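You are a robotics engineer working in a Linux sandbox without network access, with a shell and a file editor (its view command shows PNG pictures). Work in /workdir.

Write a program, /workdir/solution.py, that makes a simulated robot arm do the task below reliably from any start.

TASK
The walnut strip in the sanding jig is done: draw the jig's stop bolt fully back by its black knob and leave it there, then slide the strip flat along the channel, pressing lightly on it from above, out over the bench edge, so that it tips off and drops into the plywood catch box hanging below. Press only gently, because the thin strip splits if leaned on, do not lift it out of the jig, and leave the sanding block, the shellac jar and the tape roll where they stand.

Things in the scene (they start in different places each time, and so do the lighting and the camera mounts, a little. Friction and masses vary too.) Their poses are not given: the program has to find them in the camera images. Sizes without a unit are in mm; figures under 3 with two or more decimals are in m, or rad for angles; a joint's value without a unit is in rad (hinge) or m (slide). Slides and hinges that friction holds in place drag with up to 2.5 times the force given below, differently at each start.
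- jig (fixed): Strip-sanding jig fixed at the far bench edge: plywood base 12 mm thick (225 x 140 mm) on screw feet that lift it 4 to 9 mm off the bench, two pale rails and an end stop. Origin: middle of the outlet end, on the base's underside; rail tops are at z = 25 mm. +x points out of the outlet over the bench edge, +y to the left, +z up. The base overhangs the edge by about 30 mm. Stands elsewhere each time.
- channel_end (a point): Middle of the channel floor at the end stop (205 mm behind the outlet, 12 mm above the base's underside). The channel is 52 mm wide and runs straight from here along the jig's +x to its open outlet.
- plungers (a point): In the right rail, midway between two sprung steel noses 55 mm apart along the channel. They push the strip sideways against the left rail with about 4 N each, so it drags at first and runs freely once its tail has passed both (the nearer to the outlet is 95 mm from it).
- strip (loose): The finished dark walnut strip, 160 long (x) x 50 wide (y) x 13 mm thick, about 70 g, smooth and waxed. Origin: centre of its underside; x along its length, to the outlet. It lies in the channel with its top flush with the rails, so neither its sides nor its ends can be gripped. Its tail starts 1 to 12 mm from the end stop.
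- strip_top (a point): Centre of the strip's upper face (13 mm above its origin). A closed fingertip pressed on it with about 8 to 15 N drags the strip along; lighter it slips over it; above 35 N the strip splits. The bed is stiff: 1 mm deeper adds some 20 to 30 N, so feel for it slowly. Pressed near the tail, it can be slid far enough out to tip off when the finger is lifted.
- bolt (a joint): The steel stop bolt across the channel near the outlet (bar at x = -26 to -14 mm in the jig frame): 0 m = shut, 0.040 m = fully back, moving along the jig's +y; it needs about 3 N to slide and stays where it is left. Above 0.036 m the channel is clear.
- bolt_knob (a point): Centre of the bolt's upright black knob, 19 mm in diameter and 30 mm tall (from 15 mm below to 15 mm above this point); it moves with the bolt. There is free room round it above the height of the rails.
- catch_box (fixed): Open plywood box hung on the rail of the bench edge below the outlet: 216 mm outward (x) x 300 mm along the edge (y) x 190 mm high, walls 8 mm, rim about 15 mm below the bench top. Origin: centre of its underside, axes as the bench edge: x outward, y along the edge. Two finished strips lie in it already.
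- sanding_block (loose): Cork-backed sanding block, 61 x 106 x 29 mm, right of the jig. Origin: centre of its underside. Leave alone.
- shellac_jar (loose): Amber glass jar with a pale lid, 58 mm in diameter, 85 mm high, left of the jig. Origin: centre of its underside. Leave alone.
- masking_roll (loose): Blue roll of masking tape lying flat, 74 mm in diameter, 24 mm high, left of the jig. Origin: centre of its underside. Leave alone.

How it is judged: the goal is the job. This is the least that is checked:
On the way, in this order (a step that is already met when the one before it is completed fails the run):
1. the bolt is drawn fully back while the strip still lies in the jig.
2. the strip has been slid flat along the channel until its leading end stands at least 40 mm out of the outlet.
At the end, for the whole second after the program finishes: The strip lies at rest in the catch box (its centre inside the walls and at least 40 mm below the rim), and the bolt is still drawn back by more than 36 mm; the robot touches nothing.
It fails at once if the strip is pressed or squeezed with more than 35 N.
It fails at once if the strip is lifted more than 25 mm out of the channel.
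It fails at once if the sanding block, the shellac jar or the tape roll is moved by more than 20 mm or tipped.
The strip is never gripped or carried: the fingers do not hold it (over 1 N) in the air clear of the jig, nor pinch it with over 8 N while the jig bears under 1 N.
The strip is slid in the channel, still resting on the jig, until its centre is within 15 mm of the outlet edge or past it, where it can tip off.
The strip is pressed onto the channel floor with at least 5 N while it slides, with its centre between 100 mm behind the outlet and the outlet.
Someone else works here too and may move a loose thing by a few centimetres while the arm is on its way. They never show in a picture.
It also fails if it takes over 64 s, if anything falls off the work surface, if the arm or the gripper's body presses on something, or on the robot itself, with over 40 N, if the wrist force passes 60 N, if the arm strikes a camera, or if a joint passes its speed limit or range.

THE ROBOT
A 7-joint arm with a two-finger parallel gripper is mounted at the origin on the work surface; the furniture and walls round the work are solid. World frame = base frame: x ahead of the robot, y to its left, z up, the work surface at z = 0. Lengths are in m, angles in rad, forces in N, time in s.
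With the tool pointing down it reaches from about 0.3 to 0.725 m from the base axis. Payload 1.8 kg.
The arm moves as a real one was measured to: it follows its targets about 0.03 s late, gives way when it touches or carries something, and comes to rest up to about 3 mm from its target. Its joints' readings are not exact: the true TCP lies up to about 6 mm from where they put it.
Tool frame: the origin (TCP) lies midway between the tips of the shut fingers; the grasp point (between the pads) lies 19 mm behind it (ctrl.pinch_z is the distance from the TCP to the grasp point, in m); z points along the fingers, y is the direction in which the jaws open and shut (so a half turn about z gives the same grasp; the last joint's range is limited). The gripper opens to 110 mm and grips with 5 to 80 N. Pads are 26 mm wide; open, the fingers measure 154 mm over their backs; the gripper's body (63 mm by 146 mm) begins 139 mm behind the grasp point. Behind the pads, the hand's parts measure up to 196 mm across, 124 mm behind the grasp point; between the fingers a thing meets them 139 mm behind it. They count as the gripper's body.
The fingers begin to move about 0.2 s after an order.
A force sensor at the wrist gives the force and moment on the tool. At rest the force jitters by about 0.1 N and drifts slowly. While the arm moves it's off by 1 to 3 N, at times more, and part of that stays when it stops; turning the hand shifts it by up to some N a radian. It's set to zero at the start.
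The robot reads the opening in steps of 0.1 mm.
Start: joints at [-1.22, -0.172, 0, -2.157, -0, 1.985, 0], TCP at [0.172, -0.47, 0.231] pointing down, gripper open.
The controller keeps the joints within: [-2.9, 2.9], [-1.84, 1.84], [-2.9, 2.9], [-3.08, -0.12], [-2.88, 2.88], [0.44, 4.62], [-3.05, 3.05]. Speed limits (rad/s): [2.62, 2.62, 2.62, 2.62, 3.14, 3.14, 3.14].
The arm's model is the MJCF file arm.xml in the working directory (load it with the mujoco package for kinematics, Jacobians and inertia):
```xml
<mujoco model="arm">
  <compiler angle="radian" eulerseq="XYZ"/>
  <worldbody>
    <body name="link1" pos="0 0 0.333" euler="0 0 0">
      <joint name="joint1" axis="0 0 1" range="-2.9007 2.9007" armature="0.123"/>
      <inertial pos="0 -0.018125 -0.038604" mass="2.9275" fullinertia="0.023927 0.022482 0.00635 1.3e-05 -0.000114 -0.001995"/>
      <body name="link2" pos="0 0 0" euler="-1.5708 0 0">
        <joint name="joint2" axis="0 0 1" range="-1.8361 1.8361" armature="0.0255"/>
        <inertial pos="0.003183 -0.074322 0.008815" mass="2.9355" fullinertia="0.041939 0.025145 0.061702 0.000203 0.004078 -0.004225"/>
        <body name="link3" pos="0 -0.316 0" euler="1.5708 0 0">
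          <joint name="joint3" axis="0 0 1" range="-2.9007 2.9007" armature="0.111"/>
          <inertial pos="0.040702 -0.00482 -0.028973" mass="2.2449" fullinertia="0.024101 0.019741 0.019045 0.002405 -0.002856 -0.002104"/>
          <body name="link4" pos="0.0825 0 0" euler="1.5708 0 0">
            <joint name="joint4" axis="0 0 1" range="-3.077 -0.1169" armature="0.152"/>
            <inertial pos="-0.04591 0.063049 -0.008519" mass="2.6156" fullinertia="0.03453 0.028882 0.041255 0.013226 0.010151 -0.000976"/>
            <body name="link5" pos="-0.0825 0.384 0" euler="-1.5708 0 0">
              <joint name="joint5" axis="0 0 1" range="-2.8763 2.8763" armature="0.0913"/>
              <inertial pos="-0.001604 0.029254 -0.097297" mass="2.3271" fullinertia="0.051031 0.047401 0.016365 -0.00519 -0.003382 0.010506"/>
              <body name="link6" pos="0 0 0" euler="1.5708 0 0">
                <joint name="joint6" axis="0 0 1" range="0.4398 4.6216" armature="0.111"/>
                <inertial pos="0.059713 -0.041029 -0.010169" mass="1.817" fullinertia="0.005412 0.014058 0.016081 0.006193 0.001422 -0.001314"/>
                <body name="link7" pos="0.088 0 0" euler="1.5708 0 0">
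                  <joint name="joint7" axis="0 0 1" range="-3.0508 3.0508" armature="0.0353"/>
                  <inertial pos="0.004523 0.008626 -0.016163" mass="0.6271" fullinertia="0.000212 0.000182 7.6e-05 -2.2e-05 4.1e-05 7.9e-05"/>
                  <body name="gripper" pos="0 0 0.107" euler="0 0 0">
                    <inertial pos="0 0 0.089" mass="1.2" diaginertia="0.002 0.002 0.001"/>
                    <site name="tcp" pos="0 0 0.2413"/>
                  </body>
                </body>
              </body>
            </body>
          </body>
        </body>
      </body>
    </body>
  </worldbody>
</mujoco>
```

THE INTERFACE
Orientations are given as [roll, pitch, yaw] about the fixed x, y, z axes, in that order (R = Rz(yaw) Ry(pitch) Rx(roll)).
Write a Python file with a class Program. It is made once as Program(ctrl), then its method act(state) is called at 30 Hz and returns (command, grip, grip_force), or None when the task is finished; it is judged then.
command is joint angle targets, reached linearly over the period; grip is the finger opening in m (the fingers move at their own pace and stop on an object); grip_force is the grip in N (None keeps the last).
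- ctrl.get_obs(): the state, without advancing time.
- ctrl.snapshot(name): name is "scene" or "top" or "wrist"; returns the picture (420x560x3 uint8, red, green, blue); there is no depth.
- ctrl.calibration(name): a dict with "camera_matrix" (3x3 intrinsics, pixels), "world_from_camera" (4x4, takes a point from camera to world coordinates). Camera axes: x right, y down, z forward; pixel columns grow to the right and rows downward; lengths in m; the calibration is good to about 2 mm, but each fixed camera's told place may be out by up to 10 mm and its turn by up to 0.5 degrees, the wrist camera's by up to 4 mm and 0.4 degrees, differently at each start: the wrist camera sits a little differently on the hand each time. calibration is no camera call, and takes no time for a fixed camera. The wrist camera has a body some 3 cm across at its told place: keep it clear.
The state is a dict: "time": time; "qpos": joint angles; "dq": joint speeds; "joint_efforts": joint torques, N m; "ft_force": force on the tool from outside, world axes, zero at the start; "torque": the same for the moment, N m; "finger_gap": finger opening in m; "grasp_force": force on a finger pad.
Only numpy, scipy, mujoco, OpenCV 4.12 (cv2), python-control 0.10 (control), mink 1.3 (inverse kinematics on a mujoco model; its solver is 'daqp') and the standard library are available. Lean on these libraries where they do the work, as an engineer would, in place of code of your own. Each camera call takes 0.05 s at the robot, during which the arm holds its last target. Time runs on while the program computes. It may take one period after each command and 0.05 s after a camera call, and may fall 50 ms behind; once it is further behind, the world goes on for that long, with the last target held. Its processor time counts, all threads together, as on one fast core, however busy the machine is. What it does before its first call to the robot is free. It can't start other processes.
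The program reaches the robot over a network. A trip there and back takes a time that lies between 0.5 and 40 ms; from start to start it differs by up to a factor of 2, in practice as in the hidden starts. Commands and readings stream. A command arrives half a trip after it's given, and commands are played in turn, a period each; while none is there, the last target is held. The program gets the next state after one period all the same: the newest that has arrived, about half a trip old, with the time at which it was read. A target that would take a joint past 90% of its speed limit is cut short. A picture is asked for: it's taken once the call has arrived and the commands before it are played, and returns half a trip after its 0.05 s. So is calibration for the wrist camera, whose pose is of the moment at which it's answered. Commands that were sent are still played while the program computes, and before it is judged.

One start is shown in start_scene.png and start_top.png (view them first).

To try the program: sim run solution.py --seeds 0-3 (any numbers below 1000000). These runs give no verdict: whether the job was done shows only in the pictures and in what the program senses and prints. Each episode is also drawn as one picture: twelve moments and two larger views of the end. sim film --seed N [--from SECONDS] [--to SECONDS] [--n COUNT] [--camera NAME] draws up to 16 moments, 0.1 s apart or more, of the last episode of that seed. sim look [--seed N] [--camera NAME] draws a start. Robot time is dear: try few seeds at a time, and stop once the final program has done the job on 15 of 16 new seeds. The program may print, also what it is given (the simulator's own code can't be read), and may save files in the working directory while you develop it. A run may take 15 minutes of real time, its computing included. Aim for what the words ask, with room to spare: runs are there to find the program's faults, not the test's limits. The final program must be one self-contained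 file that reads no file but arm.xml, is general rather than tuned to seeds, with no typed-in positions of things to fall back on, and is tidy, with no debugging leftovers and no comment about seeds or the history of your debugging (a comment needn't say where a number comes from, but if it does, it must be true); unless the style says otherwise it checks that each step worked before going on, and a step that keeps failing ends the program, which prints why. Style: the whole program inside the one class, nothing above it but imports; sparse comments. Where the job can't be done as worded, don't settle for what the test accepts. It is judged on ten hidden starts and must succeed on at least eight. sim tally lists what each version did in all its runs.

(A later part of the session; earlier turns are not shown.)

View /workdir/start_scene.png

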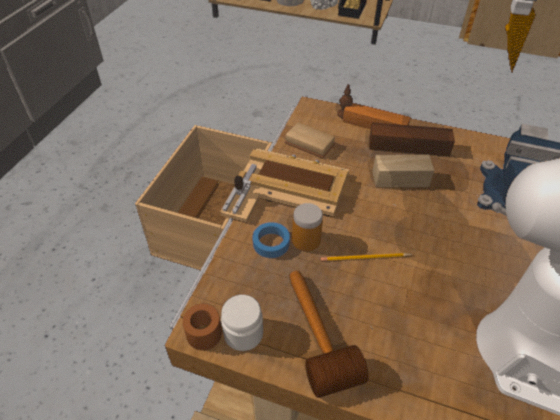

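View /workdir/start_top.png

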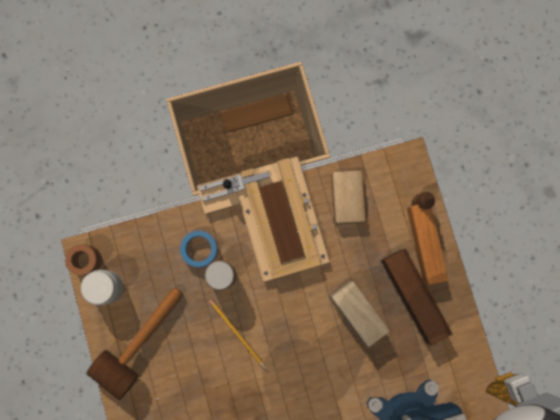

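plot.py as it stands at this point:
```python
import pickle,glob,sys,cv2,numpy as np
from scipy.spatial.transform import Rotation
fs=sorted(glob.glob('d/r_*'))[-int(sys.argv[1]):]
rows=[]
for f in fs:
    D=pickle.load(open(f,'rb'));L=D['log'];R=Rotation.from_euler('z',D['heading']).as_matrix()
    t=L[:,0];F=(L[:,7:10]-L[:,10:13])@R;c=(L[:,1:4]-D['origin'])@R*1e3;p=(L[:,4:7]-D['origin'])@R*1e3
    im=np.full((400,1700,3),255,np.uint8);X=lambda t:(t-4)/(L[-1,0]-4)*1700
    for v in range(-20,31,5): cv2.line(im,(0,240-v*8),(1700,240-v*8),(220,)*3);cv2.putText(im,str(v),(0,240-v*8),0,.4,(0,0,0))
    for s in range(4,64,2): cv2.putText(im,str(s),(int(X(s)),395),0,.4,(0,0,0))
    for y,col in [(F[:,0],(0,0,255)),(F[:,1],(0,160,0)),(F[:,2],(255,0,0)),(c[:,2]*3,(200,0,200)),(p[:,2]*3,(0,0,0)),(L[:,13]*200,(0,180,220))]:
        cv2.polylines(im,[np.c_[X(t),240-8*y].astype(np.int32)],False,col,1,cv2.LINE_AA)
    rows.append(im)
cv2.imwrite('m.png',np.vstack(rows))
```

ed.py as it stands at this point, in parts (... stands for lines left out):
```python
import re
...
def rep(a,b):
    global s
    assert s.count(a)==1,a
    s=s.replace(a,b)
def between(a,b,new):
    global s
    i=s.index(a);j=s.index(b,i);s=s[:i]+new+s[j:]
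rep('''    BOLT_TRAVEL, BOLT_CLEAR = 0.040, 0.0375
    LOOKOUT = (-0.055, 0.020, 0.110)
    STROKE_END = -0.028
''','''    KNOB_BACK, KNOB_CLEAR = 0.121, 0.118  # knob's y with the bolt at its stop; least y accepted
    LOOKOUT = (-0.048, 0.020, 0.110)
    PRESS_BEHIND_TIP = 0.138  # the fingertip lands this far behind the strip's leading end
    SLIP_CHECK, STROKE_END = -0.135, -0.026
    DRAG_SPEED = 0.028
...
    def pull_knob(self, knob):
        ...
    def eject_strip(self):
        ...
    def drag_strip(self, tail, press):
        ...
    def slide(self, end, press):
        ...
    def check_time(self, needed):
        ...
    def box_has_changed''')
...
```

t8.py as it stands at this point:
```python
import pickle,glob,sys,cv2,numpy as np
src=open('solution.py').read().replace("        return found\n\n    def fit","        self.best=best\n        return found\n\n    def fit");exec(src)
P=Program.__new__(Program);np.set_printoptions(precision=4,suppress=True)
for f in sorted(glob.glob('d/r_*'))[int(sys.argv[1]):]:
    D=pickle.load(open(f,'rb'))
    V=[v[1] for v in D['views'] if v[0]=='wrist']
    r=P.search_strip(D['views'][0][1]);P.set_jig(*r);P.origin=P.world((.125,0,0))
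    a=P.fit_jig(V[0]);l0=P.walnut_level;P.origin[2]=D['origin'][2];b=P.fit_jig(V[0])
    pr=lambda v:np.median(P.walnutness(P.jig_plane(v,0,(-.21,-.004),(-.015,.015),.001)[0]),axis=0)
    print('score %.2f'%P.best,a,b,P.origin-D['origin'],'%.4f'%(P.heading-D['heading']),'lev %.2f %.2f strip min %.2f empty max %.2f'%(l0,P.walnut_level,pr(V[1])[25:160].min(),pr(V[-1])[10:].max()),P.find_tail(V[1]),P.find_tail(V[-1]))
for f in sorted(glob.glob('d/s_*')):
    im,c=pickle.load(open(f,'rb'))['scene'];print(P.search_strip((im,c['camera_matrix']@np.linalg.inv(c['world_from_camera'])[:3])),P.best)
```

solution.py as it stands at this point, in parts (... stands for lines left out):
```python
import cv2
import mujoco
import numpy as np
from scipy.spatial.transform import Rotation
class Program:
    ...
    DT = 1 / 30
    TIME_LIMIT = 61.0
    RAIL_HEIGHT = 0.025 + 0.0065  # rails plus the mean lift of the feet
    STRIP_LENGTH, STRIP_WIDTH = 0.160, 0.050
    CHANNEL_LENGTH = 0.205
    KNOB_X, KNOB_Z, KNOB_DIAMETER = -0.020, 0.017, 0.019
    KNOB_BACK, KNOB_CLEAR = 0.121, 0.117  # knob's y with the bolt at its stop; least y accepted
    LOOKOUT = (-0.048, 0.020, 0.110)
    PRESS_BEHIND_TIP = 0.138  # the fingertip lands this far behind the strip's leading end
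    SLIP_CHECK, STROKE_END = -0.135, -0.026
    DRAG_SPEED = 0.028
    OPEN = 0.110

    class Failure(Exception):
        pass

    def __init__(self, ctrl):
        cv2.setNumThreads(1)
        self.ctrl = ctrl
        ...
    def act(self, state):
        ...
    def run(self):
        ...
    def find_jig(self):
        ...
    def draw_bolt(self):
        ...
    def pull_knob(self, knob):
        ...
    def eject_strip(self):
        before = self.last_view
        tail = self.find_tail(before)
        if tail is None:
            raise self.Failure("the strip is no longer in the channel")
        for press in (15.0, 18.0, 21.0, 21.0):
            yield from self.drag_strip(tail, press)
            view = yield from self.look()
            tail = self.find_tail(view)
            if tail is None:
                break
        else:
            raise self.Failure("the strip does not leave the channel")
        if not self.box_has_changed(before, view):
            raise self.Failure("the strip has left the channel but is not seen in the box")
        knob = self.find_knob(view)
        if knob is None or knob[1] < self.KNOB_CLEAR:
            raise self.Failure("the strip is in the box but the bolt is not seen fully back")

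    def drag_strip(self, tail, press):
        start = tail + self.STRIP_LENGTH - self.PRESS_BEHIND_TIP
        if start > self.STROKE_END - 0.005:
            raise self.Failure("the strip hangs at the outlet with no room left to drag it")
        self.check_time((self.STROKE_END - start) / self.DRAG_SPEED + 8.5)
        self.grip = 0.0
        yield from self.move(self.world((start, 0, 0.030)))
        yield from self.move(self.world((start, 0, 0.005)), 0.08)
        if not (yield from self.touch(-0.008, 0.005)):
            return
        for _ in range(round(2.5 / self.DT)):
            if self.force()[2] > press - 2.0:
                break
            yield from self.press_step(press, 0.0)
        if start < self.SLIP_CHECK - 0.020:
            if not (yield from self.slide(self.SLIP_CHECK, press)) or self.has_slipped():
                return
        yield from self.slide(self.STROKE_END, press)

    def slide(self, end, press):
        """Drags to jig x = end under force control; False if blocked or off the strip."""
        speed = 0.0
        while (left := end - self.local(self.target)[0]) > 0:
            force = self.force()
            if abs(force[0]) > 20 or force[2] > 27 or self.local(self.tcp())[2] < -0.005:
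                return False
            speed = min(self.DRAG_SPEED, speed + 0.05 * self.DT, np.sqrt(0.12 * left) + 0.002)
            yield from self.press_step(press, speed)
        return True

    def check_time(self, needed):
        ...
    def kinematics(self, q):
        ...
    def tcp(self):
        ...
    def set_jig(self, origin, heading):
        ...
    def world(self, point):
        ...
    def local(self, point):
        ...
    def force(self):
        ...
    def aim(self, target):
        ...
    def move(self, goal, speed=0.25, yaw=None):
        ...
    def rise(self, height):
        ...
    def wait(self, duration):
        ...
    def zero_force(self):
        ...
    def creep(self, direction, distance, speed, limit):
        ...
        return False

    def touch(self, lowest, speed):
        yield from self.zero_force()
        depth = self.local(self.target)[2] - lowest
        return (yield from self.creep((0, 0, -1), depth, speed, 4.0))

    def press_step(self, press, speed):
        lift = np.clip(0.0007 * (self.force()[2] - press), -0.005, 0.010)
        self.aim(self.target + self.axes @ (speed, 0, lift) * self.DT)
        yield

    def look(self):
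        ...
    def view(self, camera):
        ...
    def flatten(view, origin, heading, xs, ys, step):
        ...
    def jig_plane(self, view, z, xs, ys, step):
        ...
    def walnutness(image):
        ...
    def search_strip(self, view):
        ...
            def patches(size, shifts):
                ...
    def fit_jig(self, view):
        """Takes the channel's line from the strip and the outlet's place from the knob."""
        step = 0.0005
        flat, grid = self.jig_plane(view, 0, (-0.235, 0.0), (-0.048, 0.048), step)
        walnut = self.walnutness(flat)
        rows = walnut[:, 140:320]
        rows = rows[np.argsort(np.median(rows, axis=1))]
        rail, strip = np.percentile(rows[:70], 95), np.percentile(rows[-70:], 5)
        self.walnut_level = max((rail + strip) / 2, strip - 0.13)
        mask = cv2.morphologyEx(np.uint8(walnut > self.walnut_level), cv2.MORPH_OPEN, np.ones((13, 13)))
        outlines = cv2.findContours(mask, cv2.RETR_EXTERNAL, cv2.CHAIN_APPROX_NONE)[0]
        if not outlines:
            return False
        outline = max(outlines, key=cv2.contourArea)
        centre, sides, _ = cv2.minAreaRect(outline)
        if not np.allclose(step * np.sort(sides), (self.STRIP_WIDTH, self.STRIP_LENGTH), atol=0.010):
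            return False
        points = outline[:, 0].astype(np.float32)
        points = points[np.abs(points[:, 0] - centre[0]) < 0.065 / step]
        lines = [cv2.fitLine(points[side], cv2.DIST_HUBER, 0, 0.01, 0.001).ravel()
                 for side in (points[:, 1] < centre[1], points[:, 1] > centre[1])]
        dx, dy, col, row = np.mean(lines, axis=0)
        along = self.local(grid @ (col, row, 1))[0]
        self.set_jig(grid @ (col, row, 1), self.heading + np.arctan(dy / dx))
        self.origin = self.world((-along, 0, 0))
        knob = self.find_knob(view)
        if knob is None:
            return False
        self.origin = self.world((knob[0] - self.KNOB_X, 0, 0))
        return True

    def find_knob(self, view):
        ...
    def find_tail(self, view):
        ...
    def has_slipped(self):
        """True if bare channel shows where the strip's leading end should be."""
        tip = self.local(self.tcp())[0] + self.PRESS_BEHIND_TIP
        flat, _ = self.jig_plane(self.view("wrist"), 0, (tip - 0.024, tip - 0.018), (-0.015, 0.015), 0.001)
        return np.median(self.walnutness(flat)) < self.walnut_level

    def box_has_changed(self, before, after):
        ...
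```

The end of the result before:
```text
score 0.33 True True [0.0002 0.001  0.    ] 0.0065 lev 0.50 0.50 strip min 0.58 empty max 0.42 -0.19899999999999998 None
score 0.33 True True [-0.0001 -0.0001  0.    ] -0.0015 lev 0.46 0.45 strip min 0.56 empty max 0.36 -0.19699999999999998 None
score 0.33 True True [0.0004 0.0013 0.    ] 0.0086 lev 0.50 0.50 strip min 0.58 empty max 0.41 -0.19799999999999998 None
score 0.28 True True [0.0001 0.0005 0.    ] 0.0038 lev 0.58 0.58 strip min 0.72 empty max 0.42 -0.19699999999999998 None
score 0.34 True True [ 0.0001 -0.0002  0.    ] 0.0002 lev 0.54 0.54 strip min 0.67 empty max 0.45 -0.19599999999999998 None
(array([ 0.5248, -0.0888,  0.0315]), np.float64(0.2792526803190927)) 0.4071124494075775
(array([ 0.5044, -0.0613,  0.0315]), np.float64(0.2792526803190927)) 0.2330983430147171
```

```bash
cd /workdir; cat > ed3.py <<'E'
exec(open('ed.py').read().split("rep('''    BOLT")[0])
between("        points = points[np.abs","        knob = self.find_knob(view)\n        if knob is None:\n            return False",'''        # The left edge lies against its rail, so no shadowed gap blurs it.
        left = (np.abs(points[:, 0] - centre[0]) < 0.070 / step) & (points[:, 1] > centre[1])
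        dx, dy, col, row = cv2.fitLine(points[left], cv2.DIST_HUBER, 0, 0.01, 0.001).ravel()
        edge = grid @ (col, row, 1)
        along = self.local(edge)[0]
        self.set_jig(edge, self.heading + np.arctan(dy / dx))
        self.origin = self.world((-along, -self.STRIP_WIDTH / 2, 0))
''')
open('solution.py','w').write(s)
E
python ed3.py; sed -i 's/P.find_tail(V\[-1\]))/P.find_tail(V[-1]),P.find_knob(V[1]))/' t8.py; python t8.py 0;  cat solution.py wrap.txt > dev.py; sim run dev.py --seeds 10-13 | grep -v drawn
```

```text
score 0.28 True True [ 0.0005 -0.0004  0.    ] 0.0038 lev 0.58 0.58 strip min 0.73 empty max 0.76 -0.19799999999999998 -0.19799999999999998 [-0.0198  0.1211  0.017 ]
score 0.33 True True [ 0.0002 -0.0001  0.    ] 0.0026 lev 0.50 0.50 strip min 0.58 empty max 0.42 -0.19899999999999998 None [-0.0198  0.1211  0.017 ]
score 0.33 True True [0.0004 0.0004 0.    ] 0.0060 lev 0.46 0.45 strip min 0.56 empty max 0.36 -0.19799999999999998 None [-0.0197  0.1207  0.017 ]
score 0.33 True True [0.0006 0.0006 0.    ] 0.0085 lev 0.50 0.50 strip min 0.58 empty max 0.41 -0.19799999999999998 None [-0.0197  0.1208  0.017 ]
score 0.28 True True [ 0.0005 -0.0002  0.    ] 0.0048 lev 0.58 0.58 strip min 0.72 empty max 0.42 -0.19699999999999998 None [-0.0197  0.121   0.017 ]
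score 0.34 True True [ 0.0004 -0.0009  0.    ] 0.0009 lev 0.54 0.54 strip min 0.67 empty max 0.45 -0.19599999999999998 None [-0.0198  0.1204  0.017 ]
(array([ 0.5248, -0.0888,  0.0315]), np.float64(0.2792526803190927)) 0.4071124494075775
(array([ 0.5044, -0.0613,  0.0315]), np.float64(0.2792526803190927)) 0.2330983430147171
seed 10: ran (29.87 s, 0.3 s of it while the program computed)
  peaks (forces smoothed over 0.04 s; joint_speed as a share of its limit): {'wrist_N': 17.63, 'joint_speed': 0.39}
  printed:
    knob 3.55 [-28.9  83.8  17. ]
    fit True [ 0.645  -0.0543  0.0315] 0.279 -> [ 0.637  -0.0612  0.0315] 0.2542 0.577
    knob 7.5667 [-19.6  83.4  17. ]
    fit True [ 0.637  -0.0612  0.0335] 0.254 -> [ 0.6373 -0.0611  0.0335] 0.2542 0.58
    knob 7.5667 [-20.   83.4  17. ]
    knob 15.7667 [-19.9 120.8  17. ]
    tail 15.7667 -0.192
    slipped False
    tail 28.25 None
    knob 28.25 [-20.5 121.8  17. ]
    Done: the bolt is back and the strip is in the catch box.
    slide Fz min/mean/max 12.5 14.8 17.0 Fx -7.1 Fy 2.7
seed 11: ran (41.22 s, 0.1 s of it while the program computed)
  peaks (forces smoothed over 0.04 s; joint_speed as a share of its limit): {'wrist_N': 22.36, 'joint_speed': 0.43}
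  printed:
    knob 3.4333 [-13.7  82.   17. ]
    fit True [ 0.6269 -0.027   0.0315] 0.14 -> [ 0.6337 -0.029   0.0315] 0.1464 0.53
    knob 7.5417 [-19.9  81.8  17. ]
    fit True [ 0.6337 -0.029   0.0326] 0.146 -> [ 0.6338 -0.029   0.0326] 0.1464 0.531
    knob 7.5417 [-20.   81.8  17. ]
    knob 16.075 [-20.  120.6  17. ]
    tail 16.075 -0.19799999999999998
    slipped False
    tail 28.725 -0.16099999999999998
    tail 39.8 None
    knob 39.8 [-20.3 121.6  17. ]
    Done: the bolt is back and the strip is in the catch box.
    slide Fz min/mean/max 13.0 16.2 20.3 Fx -10.5 Fy 2.4
seed 12: ran (42.68 s, 0.12 s of it while the program computed)
  peaks (forces smoothed over 0.04 s; joint_speed as a share of its limit): {'wrist_N': 22.33, 'joint_speed': 0.39}
  printed:
    knob 3.5583 [-19.4  83.8  17. ]
    fit True [ 0.6417 -0.0428  0.0315] 0.279 -> [ 0.645  -0.0533  0.0315] 0.2702 0.432
    knob 7.7417 [-19.9  83.7  17. ]
    fit True [ 0.645  -0.0533  0.0322] 0.27 -> [ 0.6451 -0.0533  0.0322] 0.2702 0.432
    knob 7.7417 [-20.   83.7  17. ]
    knob 16.075 [-20.  121.9  17. ]
    tail 16.075 -0.20199999999999999
    slipped False
    tail 29.0083 -0.178
    slipped False
    tail 41.25 None
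    knob 41.25 [-20.6 122.9  17. ]
    Done: the bolt is back and the strip is in the catch box.
    slide Fz min/mean/max 13.1 16.3 20.3 Fx -10.2 Fy 2.8
seed 13: ran (30.34 s, 0.12 s of it while the program computed)
  peaks (forces smoothed over 0.04 s; joint_speed as a share of its limit): {'wrist_N': 18.18, 'joint_speed': 0.39}
  printed:
    knob 3.65 [-32.2  83.9  17. ]
    fit True [ 0.6462 -0.0181  0.0315] 0.349 -> [ 0.6369 -0.0293  0.0315] 0.3341 0.467
    knob 7.725 [-19.7  83.7  17. ]
    fit True [ 0.6369 -0.0293  0.033 ] 0.334 -> [ 0.6371 -0.0292  0.033 ] 0.3341 0.465
    knob 7.725 [-20.   83.7  17. ]
    knob 16.1917 [-19.6 121.2  17. ]
    tail 16.1917 -0.19699999999999998
    slipped False
    tail 28.9167 None
    knob 28.9167 [-20.  122.1  17. ]
    Done: the bolt is back and the strip is in the catch box.
    slide Fz min/mean/max 12.6 14.8 17.1 Fx -7.5 Fy 2.7
4 run
```

```bash
cd /workdir; python plot.py 4; cp m.png p.png; python -c "
import pickle,glob,cv2,numpy as np
rows=[]
for f in sorted(glob.glob('d/r_*'))[-4:]:
    V=[v[1][0] for v in pickle.load(open(f,'rb'))['views'] if v[0]=='wrist']
    if len(V)>4: rows.append(np.hstack([V[2],V[3],V[-1]]))
cv2.imwrite('m.png',np.vstack(rows)[...,::-1])"
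```

View /workdir/p.png

View /workdir/m.png

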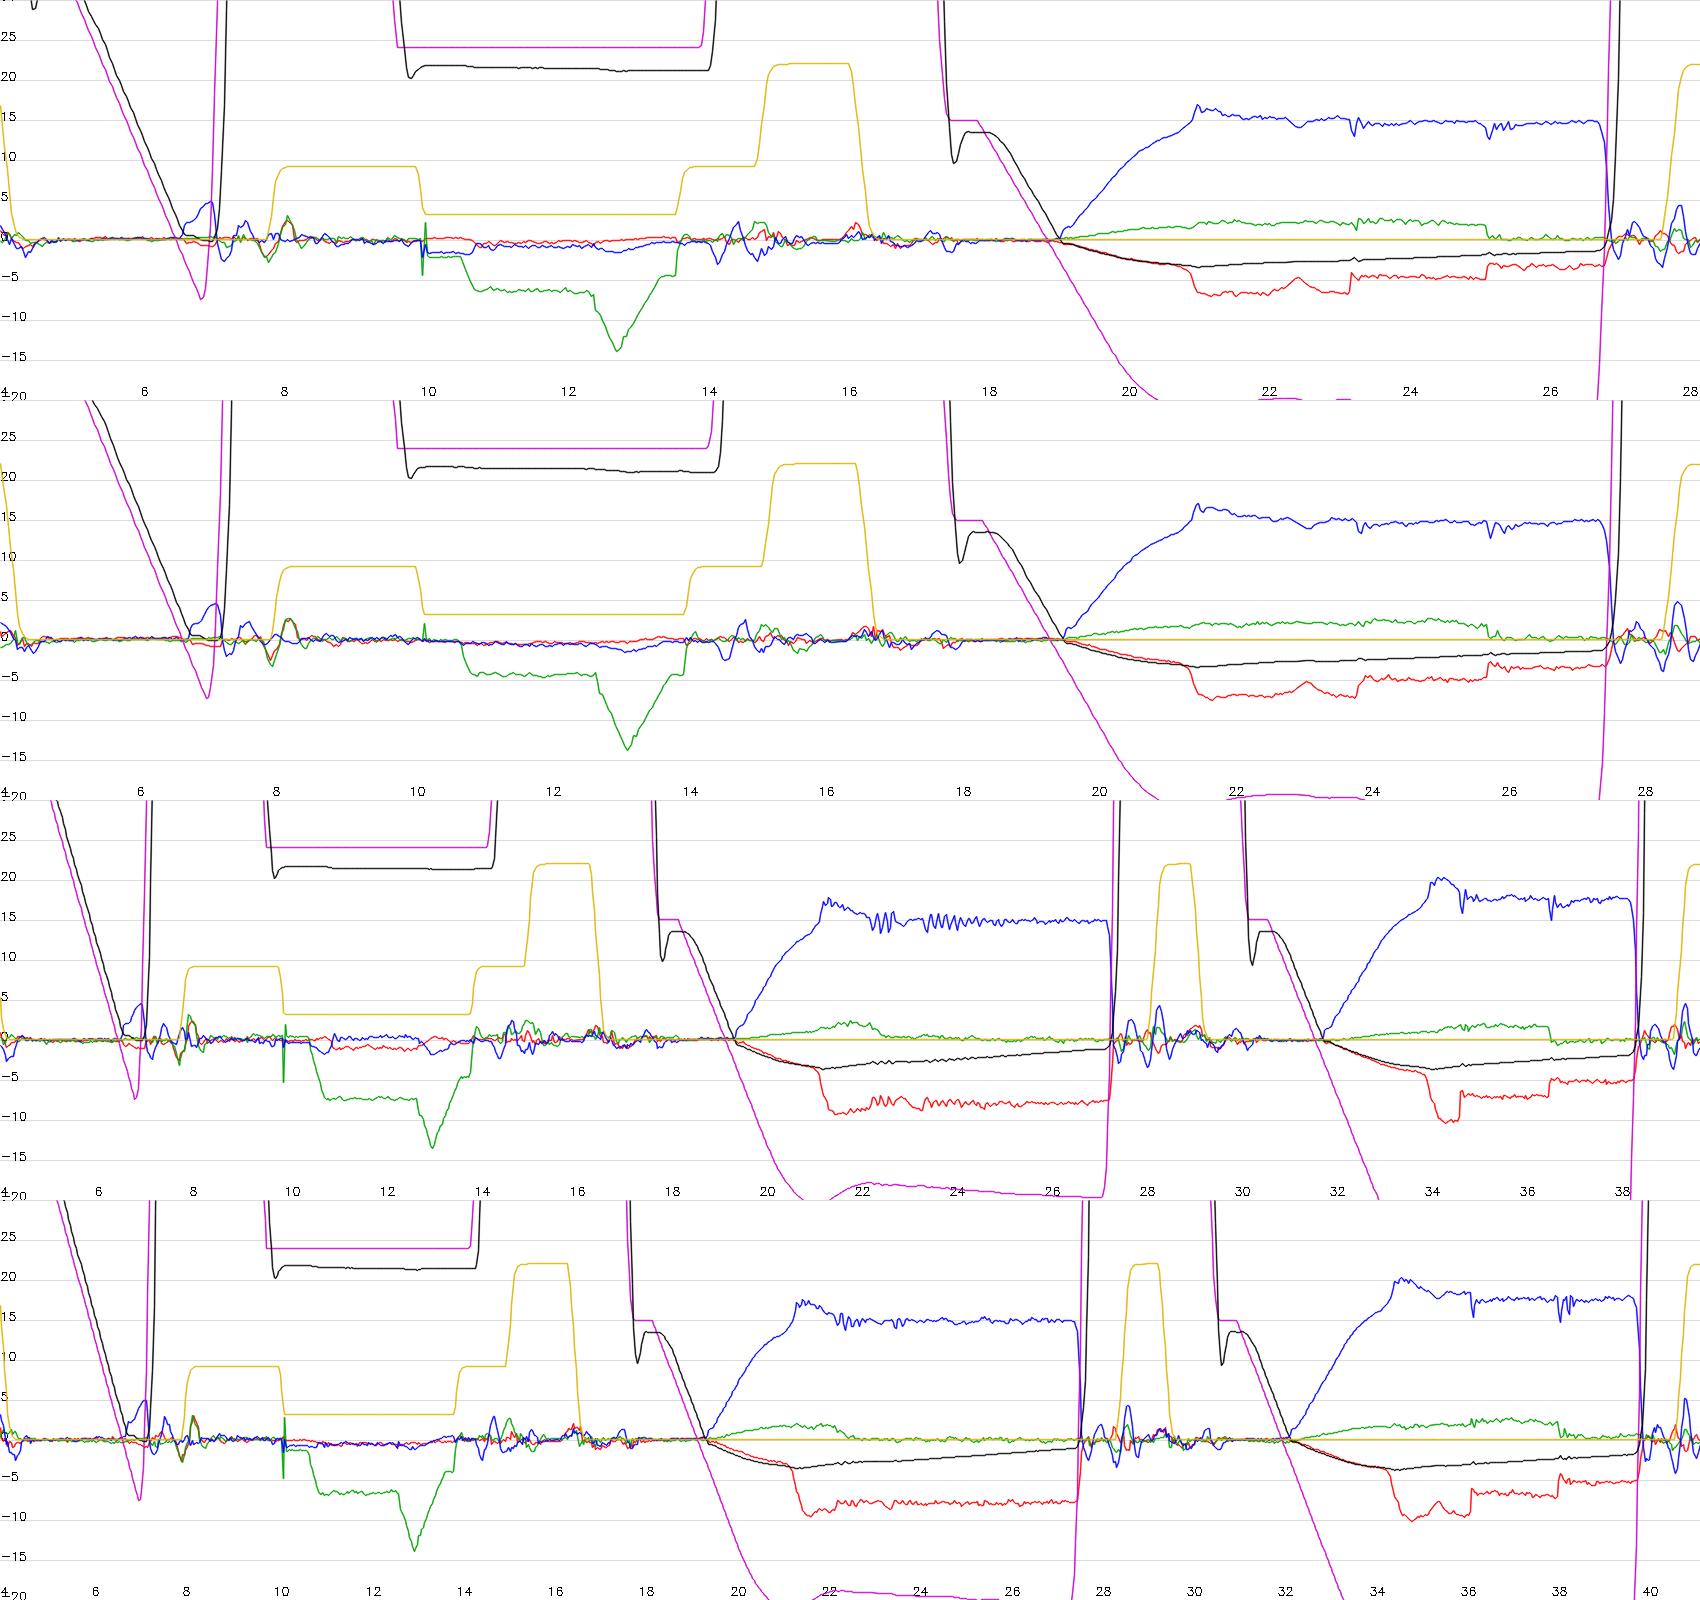

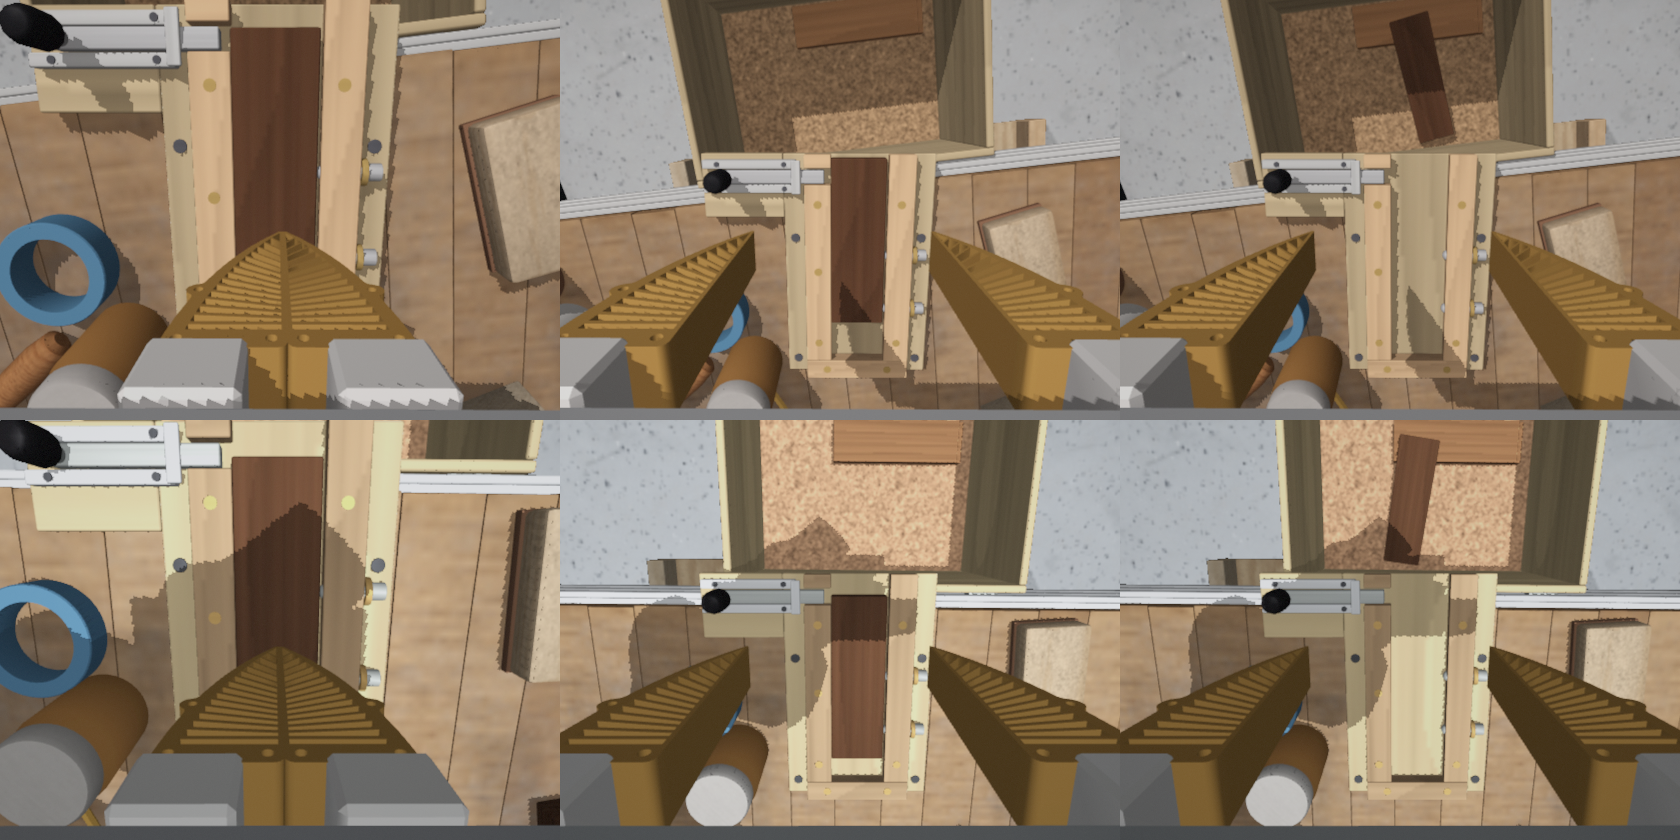

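```bash
cd /workdir; cat > t9.py <<'E'
import pickle,glob,sys,cv2,numpy as np
from solution import Program
P=Program.__new__(Program)
for f in sorted(glob.glob('d/r_*'))[2:]:
    D=pickle.load(open(f,'rb'));P.set_jig(D['origin'],D['heading'])
    n,v,t=[v for v in D['views'] if v[0]=='wrist'][2];L=D['log']
    tip=P.local(L[np.argmin(abs(L[:,0]-t)),4:7])[0]+.138
    w=np.median(P.walnutness(P.jig_plane(v,0,(tip-.04,tip+.01),(-.015,.015),.001)[0]),0)
    print(np.flatnonzero(w<.5)[:1]-40)
E
python t9.py; cat > ed4.py <<'E'
exec(open('ed.py').read().split("rep('''    BOLT")[0])
rep("    DRAG_SPEED = 0.028\n","    DRAG_SPEED = 0.028\n    PRESS_LEAST, PRESS_MOST = 12.0, 22.0\n")
rep('''for press in (15.0, 18.0, 21.0, 21.0):
            yield from self.drag_strip(tail, press)''','''for press, friction in ((15.0, 0.49), (18.0, 0.43), (20.0, 0.37)):
            yield from self.drag_strip(tail, press, friction)''')
rep("def drag_strip(self, tail, press):\n",'def drag_strip(self, tail, press, friction):\n        """Starts with the given press and counts on the given fingertip friction."""\n')
rep('''        for _ in range(round(2.5 / self.DT)):
            if self.force()[2] > press - 2.0:
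                break
            yield from self.press_step(press, 0.0)
''','''        self.press = press
        for _ in range(round(2.5 / self.DT)):
            if self.force()[2] > press - 2.0:
                break
            yield from self.press_step(0.0)
''')
rep("self.slide(self.SLIP_CHECK, press)","self.slide(self.SLIP_CHECK, friction)")
rep("self.slide(self.STROKE_END, press)","self.slide(self.STROKE_END, friction)")
rep("def slide(self, end, press)","def slide(self, end, friction)")
rep('''            speed = min(self.DRAG_SPEED''','''            # Press just hard enough for the drag that is felt, and ease off slowly.
            needed = max(-force[0] / friction, self.press - 2.0 * self.DT)
            self.press = np.clip(needed, self.PRESS_LEAST, self.PRESS_MOST)
            speed = min(self.DRAG_SPEED''')
rep("self.press_step(press, speed)","self.press_step(speed)")
rep("def press_step(self, press, speed)","def press_step(self, speed)")
rep("[2] - press), -0.005","[2] - self.press), -0.005")
rep("(tip - 0.024, tip - 0.018)","(tip - 0.015, tip - 0.010)")
open('solution.py','w').write(s)
w=open('wrap.txt').read().replace("(s,p,v)","(s,v)").replace("press_step(p,v)","press_step(v)");open('wrap.txt','w').write(w)
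E
python ed4.py; cat solution.py wrap.txt > dev.py; sim run dev.py --seeds 10-12 | grep -v -e drawn -e fit -e knob; python plot.py 3
```

View /workdir/m.png

```text
[0]
[-1]
[0]
[0]
[-4]
[-1]
[-12]
[-17]
seed 10: ran (29.5 s)
  peaks (forces smoothed over 0.04 s; joint_speed as a share of its limit): {'wrist_N': 17.35, 'joint_speed': 0.39}
  printed:
    tail 15.65 -0.192
    slipped False
    tail 28.0667 None
    Done: the bolt is back and the strip is in the catch box.
    slide Fz min/mean/max 9.3 12.8 16.5 Fx -6.8 Fy 2.4
seed 11: ran (30.14 s)
  peaks (forces smoothed over 0.04 s; joint_speed as a share of its limit): {'wrist_N': 21.13, 'joint_speed': 0.43}
  printed:
    tail 16.0083 -0.19799999999999998
    slipped False
    tail 28.725 None
    Done: the bolt is back and the strip is in the catch box.
    slide Fz min/mean/max 13.2 17.1 18.9 Fx -9.8 Fy 3.0
seed 12: ran (30.32 s)
  peaks (forces smoothed over 0.04 s; joint_speed as a share of its limit): {'wrist_N': 21.99, 'joint_speed': 0.39}
  printed:
    tail 15.9167 -0.20299999999999999
    slipped False
    tail 28.8833 None
    Done: the bolt is back and the strip is in the catch box.
    slide Fz min/mean/max 13.0 17.4 19.5 Fx -10.0 Fy 3.3
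3 run
```

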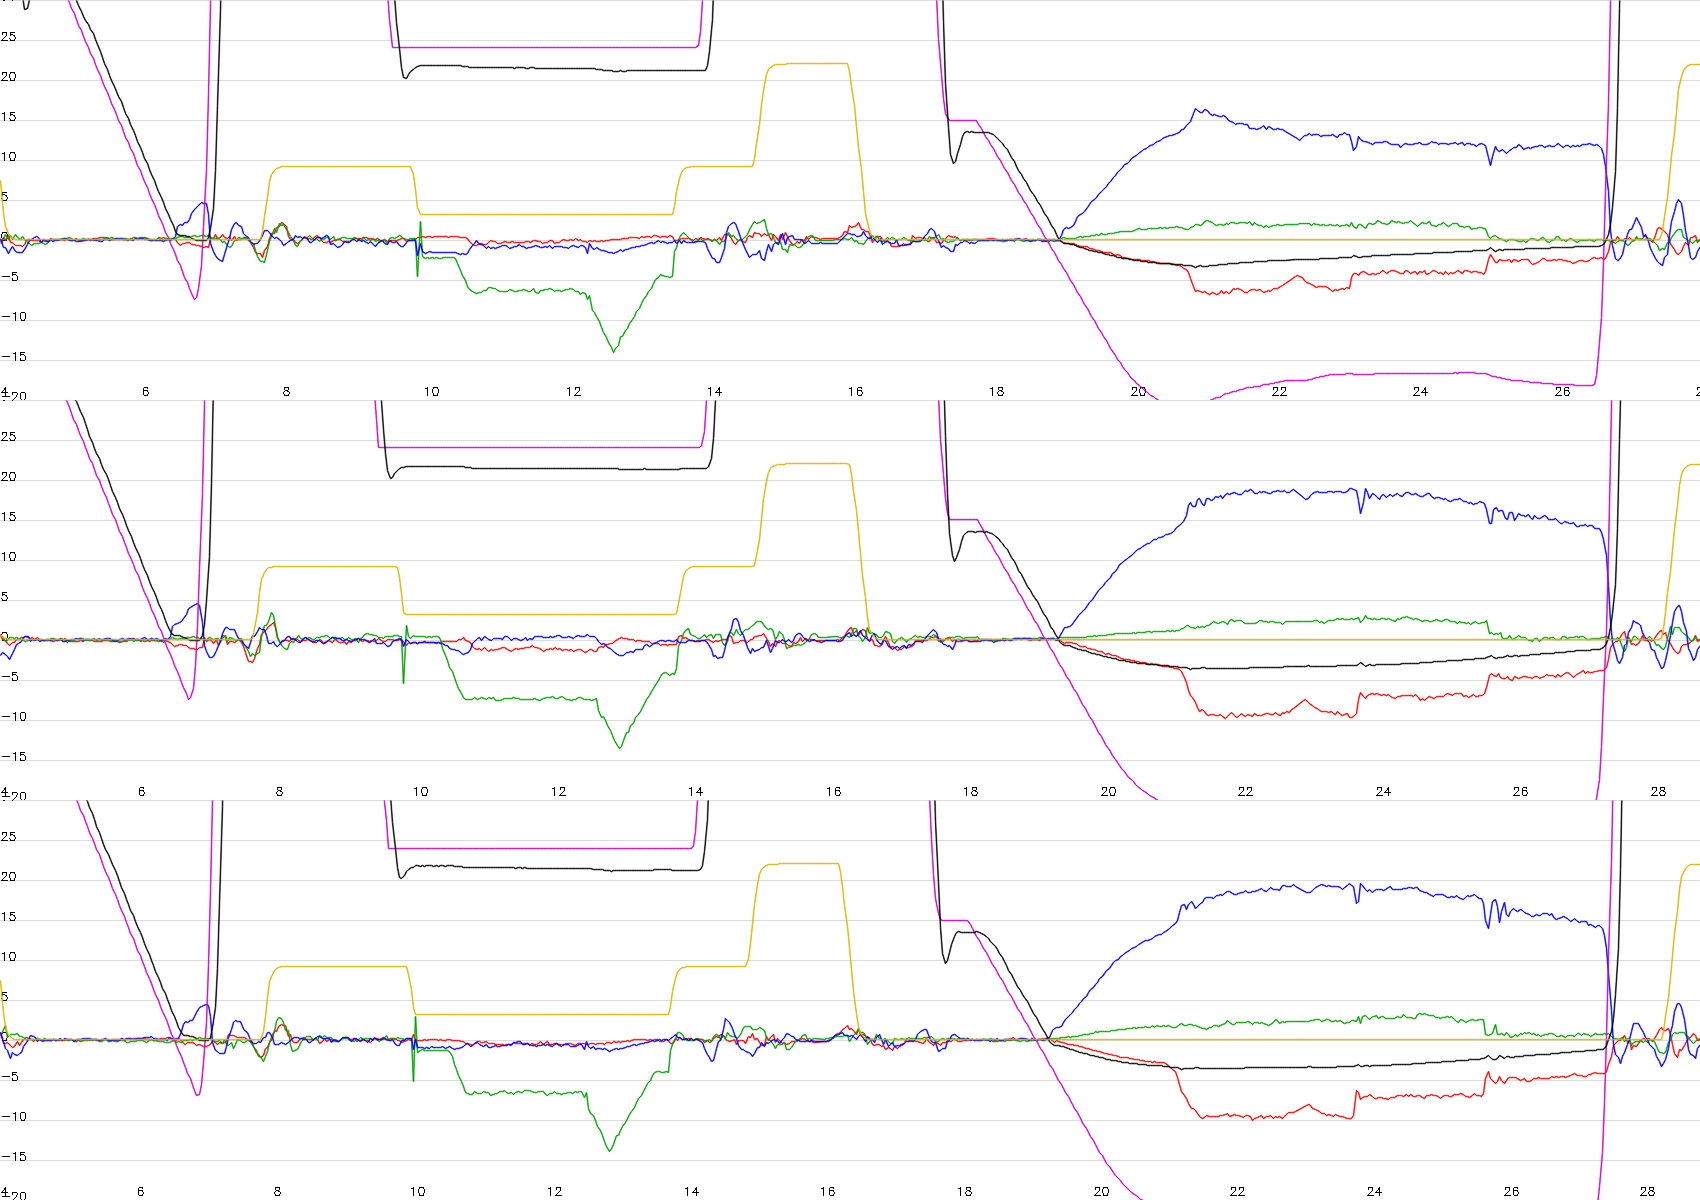

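```bash
cd /workdir; sed -i 's/PRESS_MOST = 12.0, 22.0/PRESS_MOST = 12.0, 24.0/; s/force\[2\] > 27 or/force[2] > 28 or/; s/PRESS_BEHIND_TIP/PRESS_BEHIND_NOSE/g; s/\btip\b/nose/g' solution.py; sed -i 's/PRESS_BEHIND_NOSE/PRESS_SETBACK/g; s/\bnose\b/lead/g' solution.py; cat solution.py
```

```text
import cv2
import mujoco
import numpy as np
from scipy.spatial.transform import Rotation


class Program:
    """Draws the jig's bolt back, then drags the strip out into the catch box.

    Jig coordinates: origin at the outlet, level with the rail tops and on the
    strip's centre line; x out of the outlet, y to the left, z up.
    """

    DT = 1 / 30
    TIME_LIMIT = 61.0
    RAIL_HEIGHT = 0.025 + 0.0065  # rails plus the mean lift of the feet
    STRIP_LENGTH, STRIP_WIDTH = 0.160, 0.050
    CHANNEL_LENGTH = 0.205
    KNOB_X, KNOB_Z, KNOB_DIAMETER = -0.020, 0.017, 0.019
    KNOB_BACK, KNOB_CLEAR = 0.121, 0.117  # knob's y with the bolt at its stop; least y accepted
    LOOKOUT = (-0.048, 0.020, 0.110)
    PRESS_SETBACK = 0.138  # the fingertip lands this far behind the strip's leading end
    SLIP_CHECK, STROKE_END = -0.135, -0.026
    DRAG_SPEED = 0.028
    PRESS_LEAST, PRESS_MOST = 12.0, 24.0
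    OPEN = 0.110

    class Failure(Exception):
        pass

    def __init__(self, ctrl):
        cv2.setNumThreads(1)
        self.ctrl = ctrl
        self.model = mujoco.MjModel.from_xml_path("arm.xml")
        self.data = mujoco.MjData(self.model)
        self.state = ctrl.get_obs()
        self.q = np.array(self.state["qpos"], float)
        self.target, rot = self.kinematics(self.q)
        self.yaw = np.arctan2(rot[1, 0], rot[0, 0])
        self.grip, self.grip_force = self.OPEN, 15.0
        self.tare = np.zeros(3)
        self.steps = self.run()

    def act(self, state):
        self.state = state
        try:
            next(self.steps)
        except StopIteration:
            return None
        return self.q.copy(), self.grip, self.grip_force

    # The job

    def run(self):
        try:
            yield from self.find_jig()
            yield from self.draw_bolt()
            yield from self.eject_strip()
            print("Done: the bolt is back and the strip is in the catch box.")
        except self.Failure as why:
            print(f"Stopped: {why}.")
            yield from self.rise(self.target[2] + 0.05)

    def find_jig(self):
        for camera in ("top", "scene"):
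            found = self.search_strip(self.view(camera))
            if found is not None:
                break
        else:
            raise self.Failure("the strip is not seen by the fixed cameras")
        self.set_jig(*found)
        self.origin = self.world((self.CHANNEL_LENGTH - self.STRIP_LENGTH / 2, 0, 0))
        yield from self.move(np.r_[self.world(self.LOOKOUT)[:2], self.target[2]], 0.5, self.heading)
        for _ in range(3):
            view = yield from self.look()
            if self.fit_jig(view):
                break
        else:
            raise self.Failure("the strip and the knob are not seen by the wrist camera")

        self.grip = 0.0
        yield from self.move(self.world((-0.075, 0.039, 0.014)), yaw=self.heading)
        if not (yield from self.touch(-0.013, 0.007)):
            raise self.Failure("the rail was not felt where it was seen")
        self.origin[2] = self.tcp()[2]
        yield from self.rise(self.origin[2] + 0.05)
        if not self.fit_jig(view):
            raise self.Failure("the felt height of the jig does not fit its picture")

    def draw_bolt(self):
        knob = self.find_knob(self.last_view)
        for _ in range(3):
            if knob is None:
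                raise self.Failure("the knob is not seen")
            at_stop = yield from self.pull_knob(knob)
            knob = self.find_knob((yield from self.look()))
            if at_stop and knob is not None and knob[1] > self.KNOB_CLEAR:
                return
        raise self.Failure("the bolt does not come fully back")

    def pull_knob(self, knob):
        """True if the knob was held and pulled against a firm stop."""
        self.check_time(10.0)
        # Offset to the left, so that the closing jaws never jam the bolt against its shut stop.
        y = min(knob[1] + 0.004, self.KNOB_BACK - 0.004)
        self.grip = 0.046
        yield from self.move(self.world((knob[0], y, 0.05)))
        yield from self.zero_force()
        if (yield from self.creep((0, 0, -1), 0.042, 0.035, 8.0)):
            return False
        self.grip = 0.0
        yield from self.wait(0.8)
        at_stop = False
        if abs(self.state["finger_gap"] - self.KNOB_DIAMETER) < 0.008:
            at_stop = yield from self.creep((0, 1, 0), self.KNOB_BACK - y + 0.028, 0.02, 13.0)
            yield from self.creep((0, -1, 0), 0.016, 0.014, -5.0)
        self.grip = 0.046
        yield from self.wait(0.6)
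        return at_stop

    def eject_strip(self):
        before = self.last_view
        tail = self.find_tail(before)
        if tail is None:
            raise self.Failure("the strip is no longer in the channel")
        for press, friction in ((15.0, 0.49), (18.0, 0.43), (20.0, 0.37)):
            yield from self.drag_strip(tail, press, friction)
            view = yield from self.look()
            tail = self.find_tail(view)
            if tail is None:
                break
        else:
            raise self.Failure("the strip does not leave the channel")
        if not self.box_has_changed(before, view):
            raise self.Failure("the strip has left the channel but is not seen in the box")
        knob = self.find_knob(view)
        if knob is None or knob[1] < self.KNOB_CLEAR:
            raise self.Failure("the strip is in the box but the bolt is not seen fully back")

    def drag_strip(self, tail, press, friction):
        """Starts with the given press and counts on the given fingertip friction."""
        start = tail + self.STRIP_LENGTH - self.PRESS_SETBACK
        if start > self.STROKE_END - 0.005:
            raise self.Failure("the strip hangs at the outlet with no room left to drag it")
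        self.check_time((self.STROKE_END - start) / self.DRAG_SPEED + 8.5)
        self.grip = 0.0
        yield from self.move(self.world((start, 0, 0.030)))
        yield from self.move(self.world((start, 0, 0.005)), 0.08)
        if not (yield from self.touch(-0.008, 0.005)):
            return
        self.press = press
        for _ in range(round(2.5 / self.DT)):
            if self.force()[2] > press - 2.0:
                break
            yield from self.press_step(0.0)
        if start < self.SLIP_CHECK - 0.020:
            if not (yield from self.slide(self.SLIP_CHECK, friction)) or self.has_slipped():
                return
        yield from self.slide(self.STROKE_END, friction)

    def slide(self, end, friction):
        """Drags to jig x = end under force control; False if blocked or off the strip."""
        speed = 0.0
        while (left := end - self.local(self.target)[0]) > 0:
            force = self.force()
            if abs(force[0]) > 20 or force[2] > 28 or self.local(self.tcp())[2] < -0.005:
                return False
            # Press just hard enough for the drag that is felt, and ease off slowly.
            needed = max(-force[0] / friction, self.press - 2.0 * self.DT)
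            self.press = np.clip(needed, self.PRESS_LEAST, self.PRESS_MOST)
            speed = min(self.DRAG_SPEED, speed + 0.05 * self.DT, np.sqrt(0.12 * left) + 0.002)
            yield from self.press_step(speed)
        return True

    def check_time(self, needed):
        if self.state["time"] + needed > self.TIME_LIMIT:
            raise self.Failure("there is no time left for another try")

    # Motion and touch

    def kinematics(self, q):
        self.data.qpos[:] = q
        mujoco.mj_kinematics(self.model, self.data)
        return self.data.site_xpos[0].copy(), self.data.site_xmat[0].reshape(3, 3).copy()

    def tcp(self):
        return self.kinematics(self.state["qpos"])[0]

    def set_jig(self, origin, heading):
        self.origin, self.heading = np.array(origin), heading
        self.axes = Rotation.from_euler("z", heading).as_matrix()

    def world(self, point):
        return self.origin + self.axes @ point

    def local(self, point):
        return self.axes.T @ (point - self.origin)

    def force(self):
        return self.axes.T @ (self.state["ft_force"] - self.tare)

    def aim(self, target):
        """Newton steps to the tool-down pose; joint 3 is held at zero."""
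        self.target = np.array(target)
        goal = Rotation.from_euler("xyz", [np.pi, 0, self.yaw]).as_matrix()
        jac = np.eye(7)[[2] * 7]
        for _ in range(3):
            pos, rot = self.kinematics(self.q)
            mujoco.mj_comPos(self.model, self.data)
            mujoco.mj_jacSite(self.model, self.data, jac[:3], jac[3:6], 0)
            turn = Rotation.from_matrix(goal @ rot.T).as_rotvec()
            self.q = self.q + np.linalg.solve(jac, np.r_[self.target - pos, turn, -self.q[2]])

    def move(self, goal, speed=0.25, yaw=None):
        start, yaw0 = self.target, self.yaw
        turn = 0.0 if yaw is None else yaw - yaw0
        duration = max(1.9 * np.linalg.norm(goal - start) / speed, 1.6 * abs(turn), 0.5)
        for u in np.linspace(0, 1, round(duration / self.DT) + 1)[1:]:
            s = u**3 * (10 - 15 * u + 6 * u**2)
            self.yaw = yaw0 + s * turn
            self.aim(start + s * (goal - start))
            yield

    def rise(self, height):
        if height > self.target[2] + 0.002:
            yield from self.move(np.r_[self.target[:2], height], 0.15)

    def wait(self, duration):
        for _ in range(round(duration / self.DT)):
            yield

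    def zero_force(self):
        yield from self.wait(0.2)
        readings = []
        for _ in range(5):
            readings.append(self.state["ft_force"])
            yield
        self.tare = np.mean(readings, axis=0)

    def creep(self, direction, distance, speed, limit):
        """Moves along a jig direction; True if the opposing force passed the limit."""
        direction = np.array(direction, float)
        for _ in range(round(distance / speed / self.DT)):
            if -self.force() @ direction > limit:
                return True
            self.aim(self.target + self.axes @ direction * speed * self.DT)
            yield
        return False

    def touch(self, lowest, speed):
        yield from self.zero_force()
        depth = self.local(self.target)[2] - lowest
        return (yield from self.creep((0, 0, -1), depth, speed, 4.0))

    def press_step(self, speed):
        lift = np.clip(0.0007 * (self.force()[2] - self.press), -0.005, 0.010)
        self.aim(self.target + self.axes @ (speed, 0, lift) * self.DT)
        yield

    def look(self):
        yield from self.rise(self.origin[2] + 0.05)
        self.grip = self.OPEN
        yield from self.move(self.world(self.LOOKOUT), yaw=self.heading)
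        yield from self.wait(0.3)
        for _ in range(round(1.5 / self.DT)):
            if self.state["finger_gap"] > self.OPEN - 0.005:
                break
            yield
        self.last_view = self.view("wrist")
        return self.last_view

    # Vision

    def view(self, camera):
        image = self.ctrl.snapshot(camera)
        cal = self.ctrl.calibration(camera)
        return image, cal["camera_matrix"] @ np.linalg.inv(cal["world_from_camera"])[:3]

    @staticmethod
    def flatten(view, origin, heading, xs, ys, step):
        """Resamples a view on a level plane: columns along x, rows along y."""
        image, projection = view
        axes = Rotation.from_euler("z", heading).as_matrix()[:, :2]
        grid = np.vstack([np.c_[step * axes, origin + axes @ (xs[0], ys[0])], (0, 0, 1)])
        size = tuple(round((hi - lo) / step) + 1 for lo, hi in (xs, ys))
        flat = cv2.warpPerspective(image, projection @ grid, size,
                                   flags=cv2.INTER_LINEAR | cv2.WARP_INVERSE_MAP)
        return flat, grid[:3]

    def jig_plane(self, view, z, xs, ys, step):
        return self.flatten(view, self.world((0, 0, z)), self.heading, xs, ys, step)

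    @staticmethod
    def walnutness(image):
        """Redness plus some darkness: tells walnut from pale wood, in light or in shadow."""
        rgb = cv2.GaussianBlur(image.astype(np.float32), (0, 0), 1.0) + 2
        return np.log(rgb[..., 0] / rgb[..., 1]) - 0.2 * np.log(rgb[..., 1] / 255)

    def search_strip(self, view):
        """Centre and heading of the best strip-sized walnut rectangle with a pale surround."""
        pale = -self.walnutness(view[0])
        best, found = 0.08, None
        for heading in np.radians(np.arange(-60, 61, 4)):
            flat, grid = self.flatten((pale, view[1]), np.array([0, 0, self.RAIL_HEIGHT]),
                                      heading, (0.2, 0.8), (-0.45, 0.45), 0.004)

            def patches(size, shifts):
                mean = cv2.blur(flat, size)
                return [np.roll(mean, (-dy, -dx), (0, 1)) for dx, dy in shifts]

            rails = patches((17, 3), [(dx, dy) for dx in (-9, 9) for dy in (-9, 9)])
            ends = patches((3, 11), [(-24, 0), (22, 0)])
            core = patches((19, 5), [(dx, dy) for dx in (-9, 9) for dy in (-3, 3)])
            score = cv2.blur(np.min(rails + ends, axis=0) - np.max(core, axis=0), (3, 3))
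            _, peak, _, (col, row) = cv2.minMaxLoc(score)
            if peak > best:
                best, found = peak, (grid @ (col, row, 1), heading)
        return found

    def fit_jig(self, view):
        """Takes the channel's line from the strip and the outlet's place from the knob."""
        step = 0.0005
        flat, grid = self.jig_plane(view, 0, (-0.235, 0.0), (-0.048, 0.048), step)
        walnut = self.walnutness(flat)
        rows = walnut[:, 140:320]
        rows = rows[np.argsort(np.median(rows, axis=1))]
        rail, strip = np.percentile(rows[:70], 95), np.percentile(rows[-70:], 5)
        self.walnut_level = max((rail + strip) / 2, strip - 0.13)
        mask = cv2.morphologyEx(np.uint8(walnut > self.walnut_level), cv2.MORPH_OPEN, np.ones((13, 13)))
        outlines = cv2.findContours(mask, cv2.RETR_EXTERNAL, cv2.CHAIN_APPROX_NONE)[0]
        if not outlines:
            return False
        outline = max(outlines, key=cv2.contourArea)
        centre, sides, _ = cv2.minAreaRect(outline)
        if not np.allclose(step * np.sort(sides), (self.STRIP_WIDTH, self.STRIP_LENGTH), atol=0.010):
            return False
        points = outline[:, 0].astype(np.float32)
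        # The left edge lies against its rail, so no shadowed gap blurs it.
        left = (np.abs(points[:, 0] - centre[0]) < 0.070 / step) & (points[:, 1] > centre[1])
        dx, dy, col, row = cv2.fitLine(points[left], cv2.DIST_HUBER, 0, 0.01, 0.001).ravel()
        edge = grid @ (col, row, 1)
        along = self.local(edge)[0]
        self.set_jig(edge, self.heading + np.arctan(dy / dx))
        self.origin = self.world((-along, -self.STRIP_WIDTH / 2, 0))
        knob = self.find_knob(view)
        if knob is None:
            return False
        self.origin = self.world((knob[0] - self.KNOB_X, 0, 0))
        return True

    def find_knob(self, view):
        """Jig position of the darkest knob-sized blob, taken over several grey levels."""
        step = 0.0005
        flat, grid = self.jig_plane(view, self.KNOB_Z, (-0.060, 0.020), (0.050, 0.150), step)
        value = flat.max(axis=2)
        matches = []
        for level in range(24, 100, 8):
            black = cv2.morphologyEx(np.uint8(value < level), cv2.MORPH_OPEN, np.ones((5, 5)))
            for outline in cv2.findContours(black, cv2.RETR_EXTERNAL, cv2.CHAIN_APPROX_SIMPLE)[0]:
                hull = cv2.convexHull(outline)
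                sides = step * np.sort(cv2.minAreaRect(hull)[1]) / self.KNOB_DIAMETER
                if 0.85 < sides[0] < 1.2 and 0.9 < sides[1] < 1.5:
                    m = cv2.moments(hull)
                    matches.append(self.local(grid @ (m["m10"] / m["m00"], m["m01"] / m["m00"], 1)))
        if not matches:
            return None
        return np.median([m for m in matches if np.linalg.norm(m - matches[0]) < 0.005], axis=0)

    def find_tail(self, view):
        """Jig x of the strip's tail, or None if the channel is empty."""
        step, run = 0.001, 12
        flat, _ = self.jig_plane(view, 0, (-self.CHANNEL_LENGTH - 0.005, -0.004), (-0.015, 0.015), step)
        walnut = np.median(self.walnutness(flat), axis=0) > self.walnut_level
        starts = np.flatnonzero(np.convolve(walnut, np.ones(run), "valid") == run)
        return -self.CHANNEL_LENGTH - 0.005 + step * starts[0] if starts.size else None

    def has_slipped(self):
        """True if bare channel shows where the strip's leading end should be."""
        lead = self.local(self.tcp())[0] + self.PRESS_SETBACK
        flat, _ = self.jig_plane(self.view("wrist"), 0, (lead - 0.015, lead - 0.010), (-0.015, 0.015), 0.001)
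        return np.median(self.walnutness(flat)) < self.walnut_level

    def box_has_changed(self, before, after):
        """True if something larger than the strip's end has appeared in the box."""
        step = 0.002
        a, b = (self.jig_plane(view, -0.2, (-0.04, 0.19), (-0.18, 0.18), step)[0].astype(np.float32) + 8
                for view in (before, after))
        change = cv2.blur(np.log(a / b), (3, 3))
        mask = cv2.morphologyEx(np.uint8(np.abs(change).max(axis=2) > 0.2), cv2.MORPH_OPEN, np.ones((5, 5)))
        return mask.sum() * step**2 > 0.001
```

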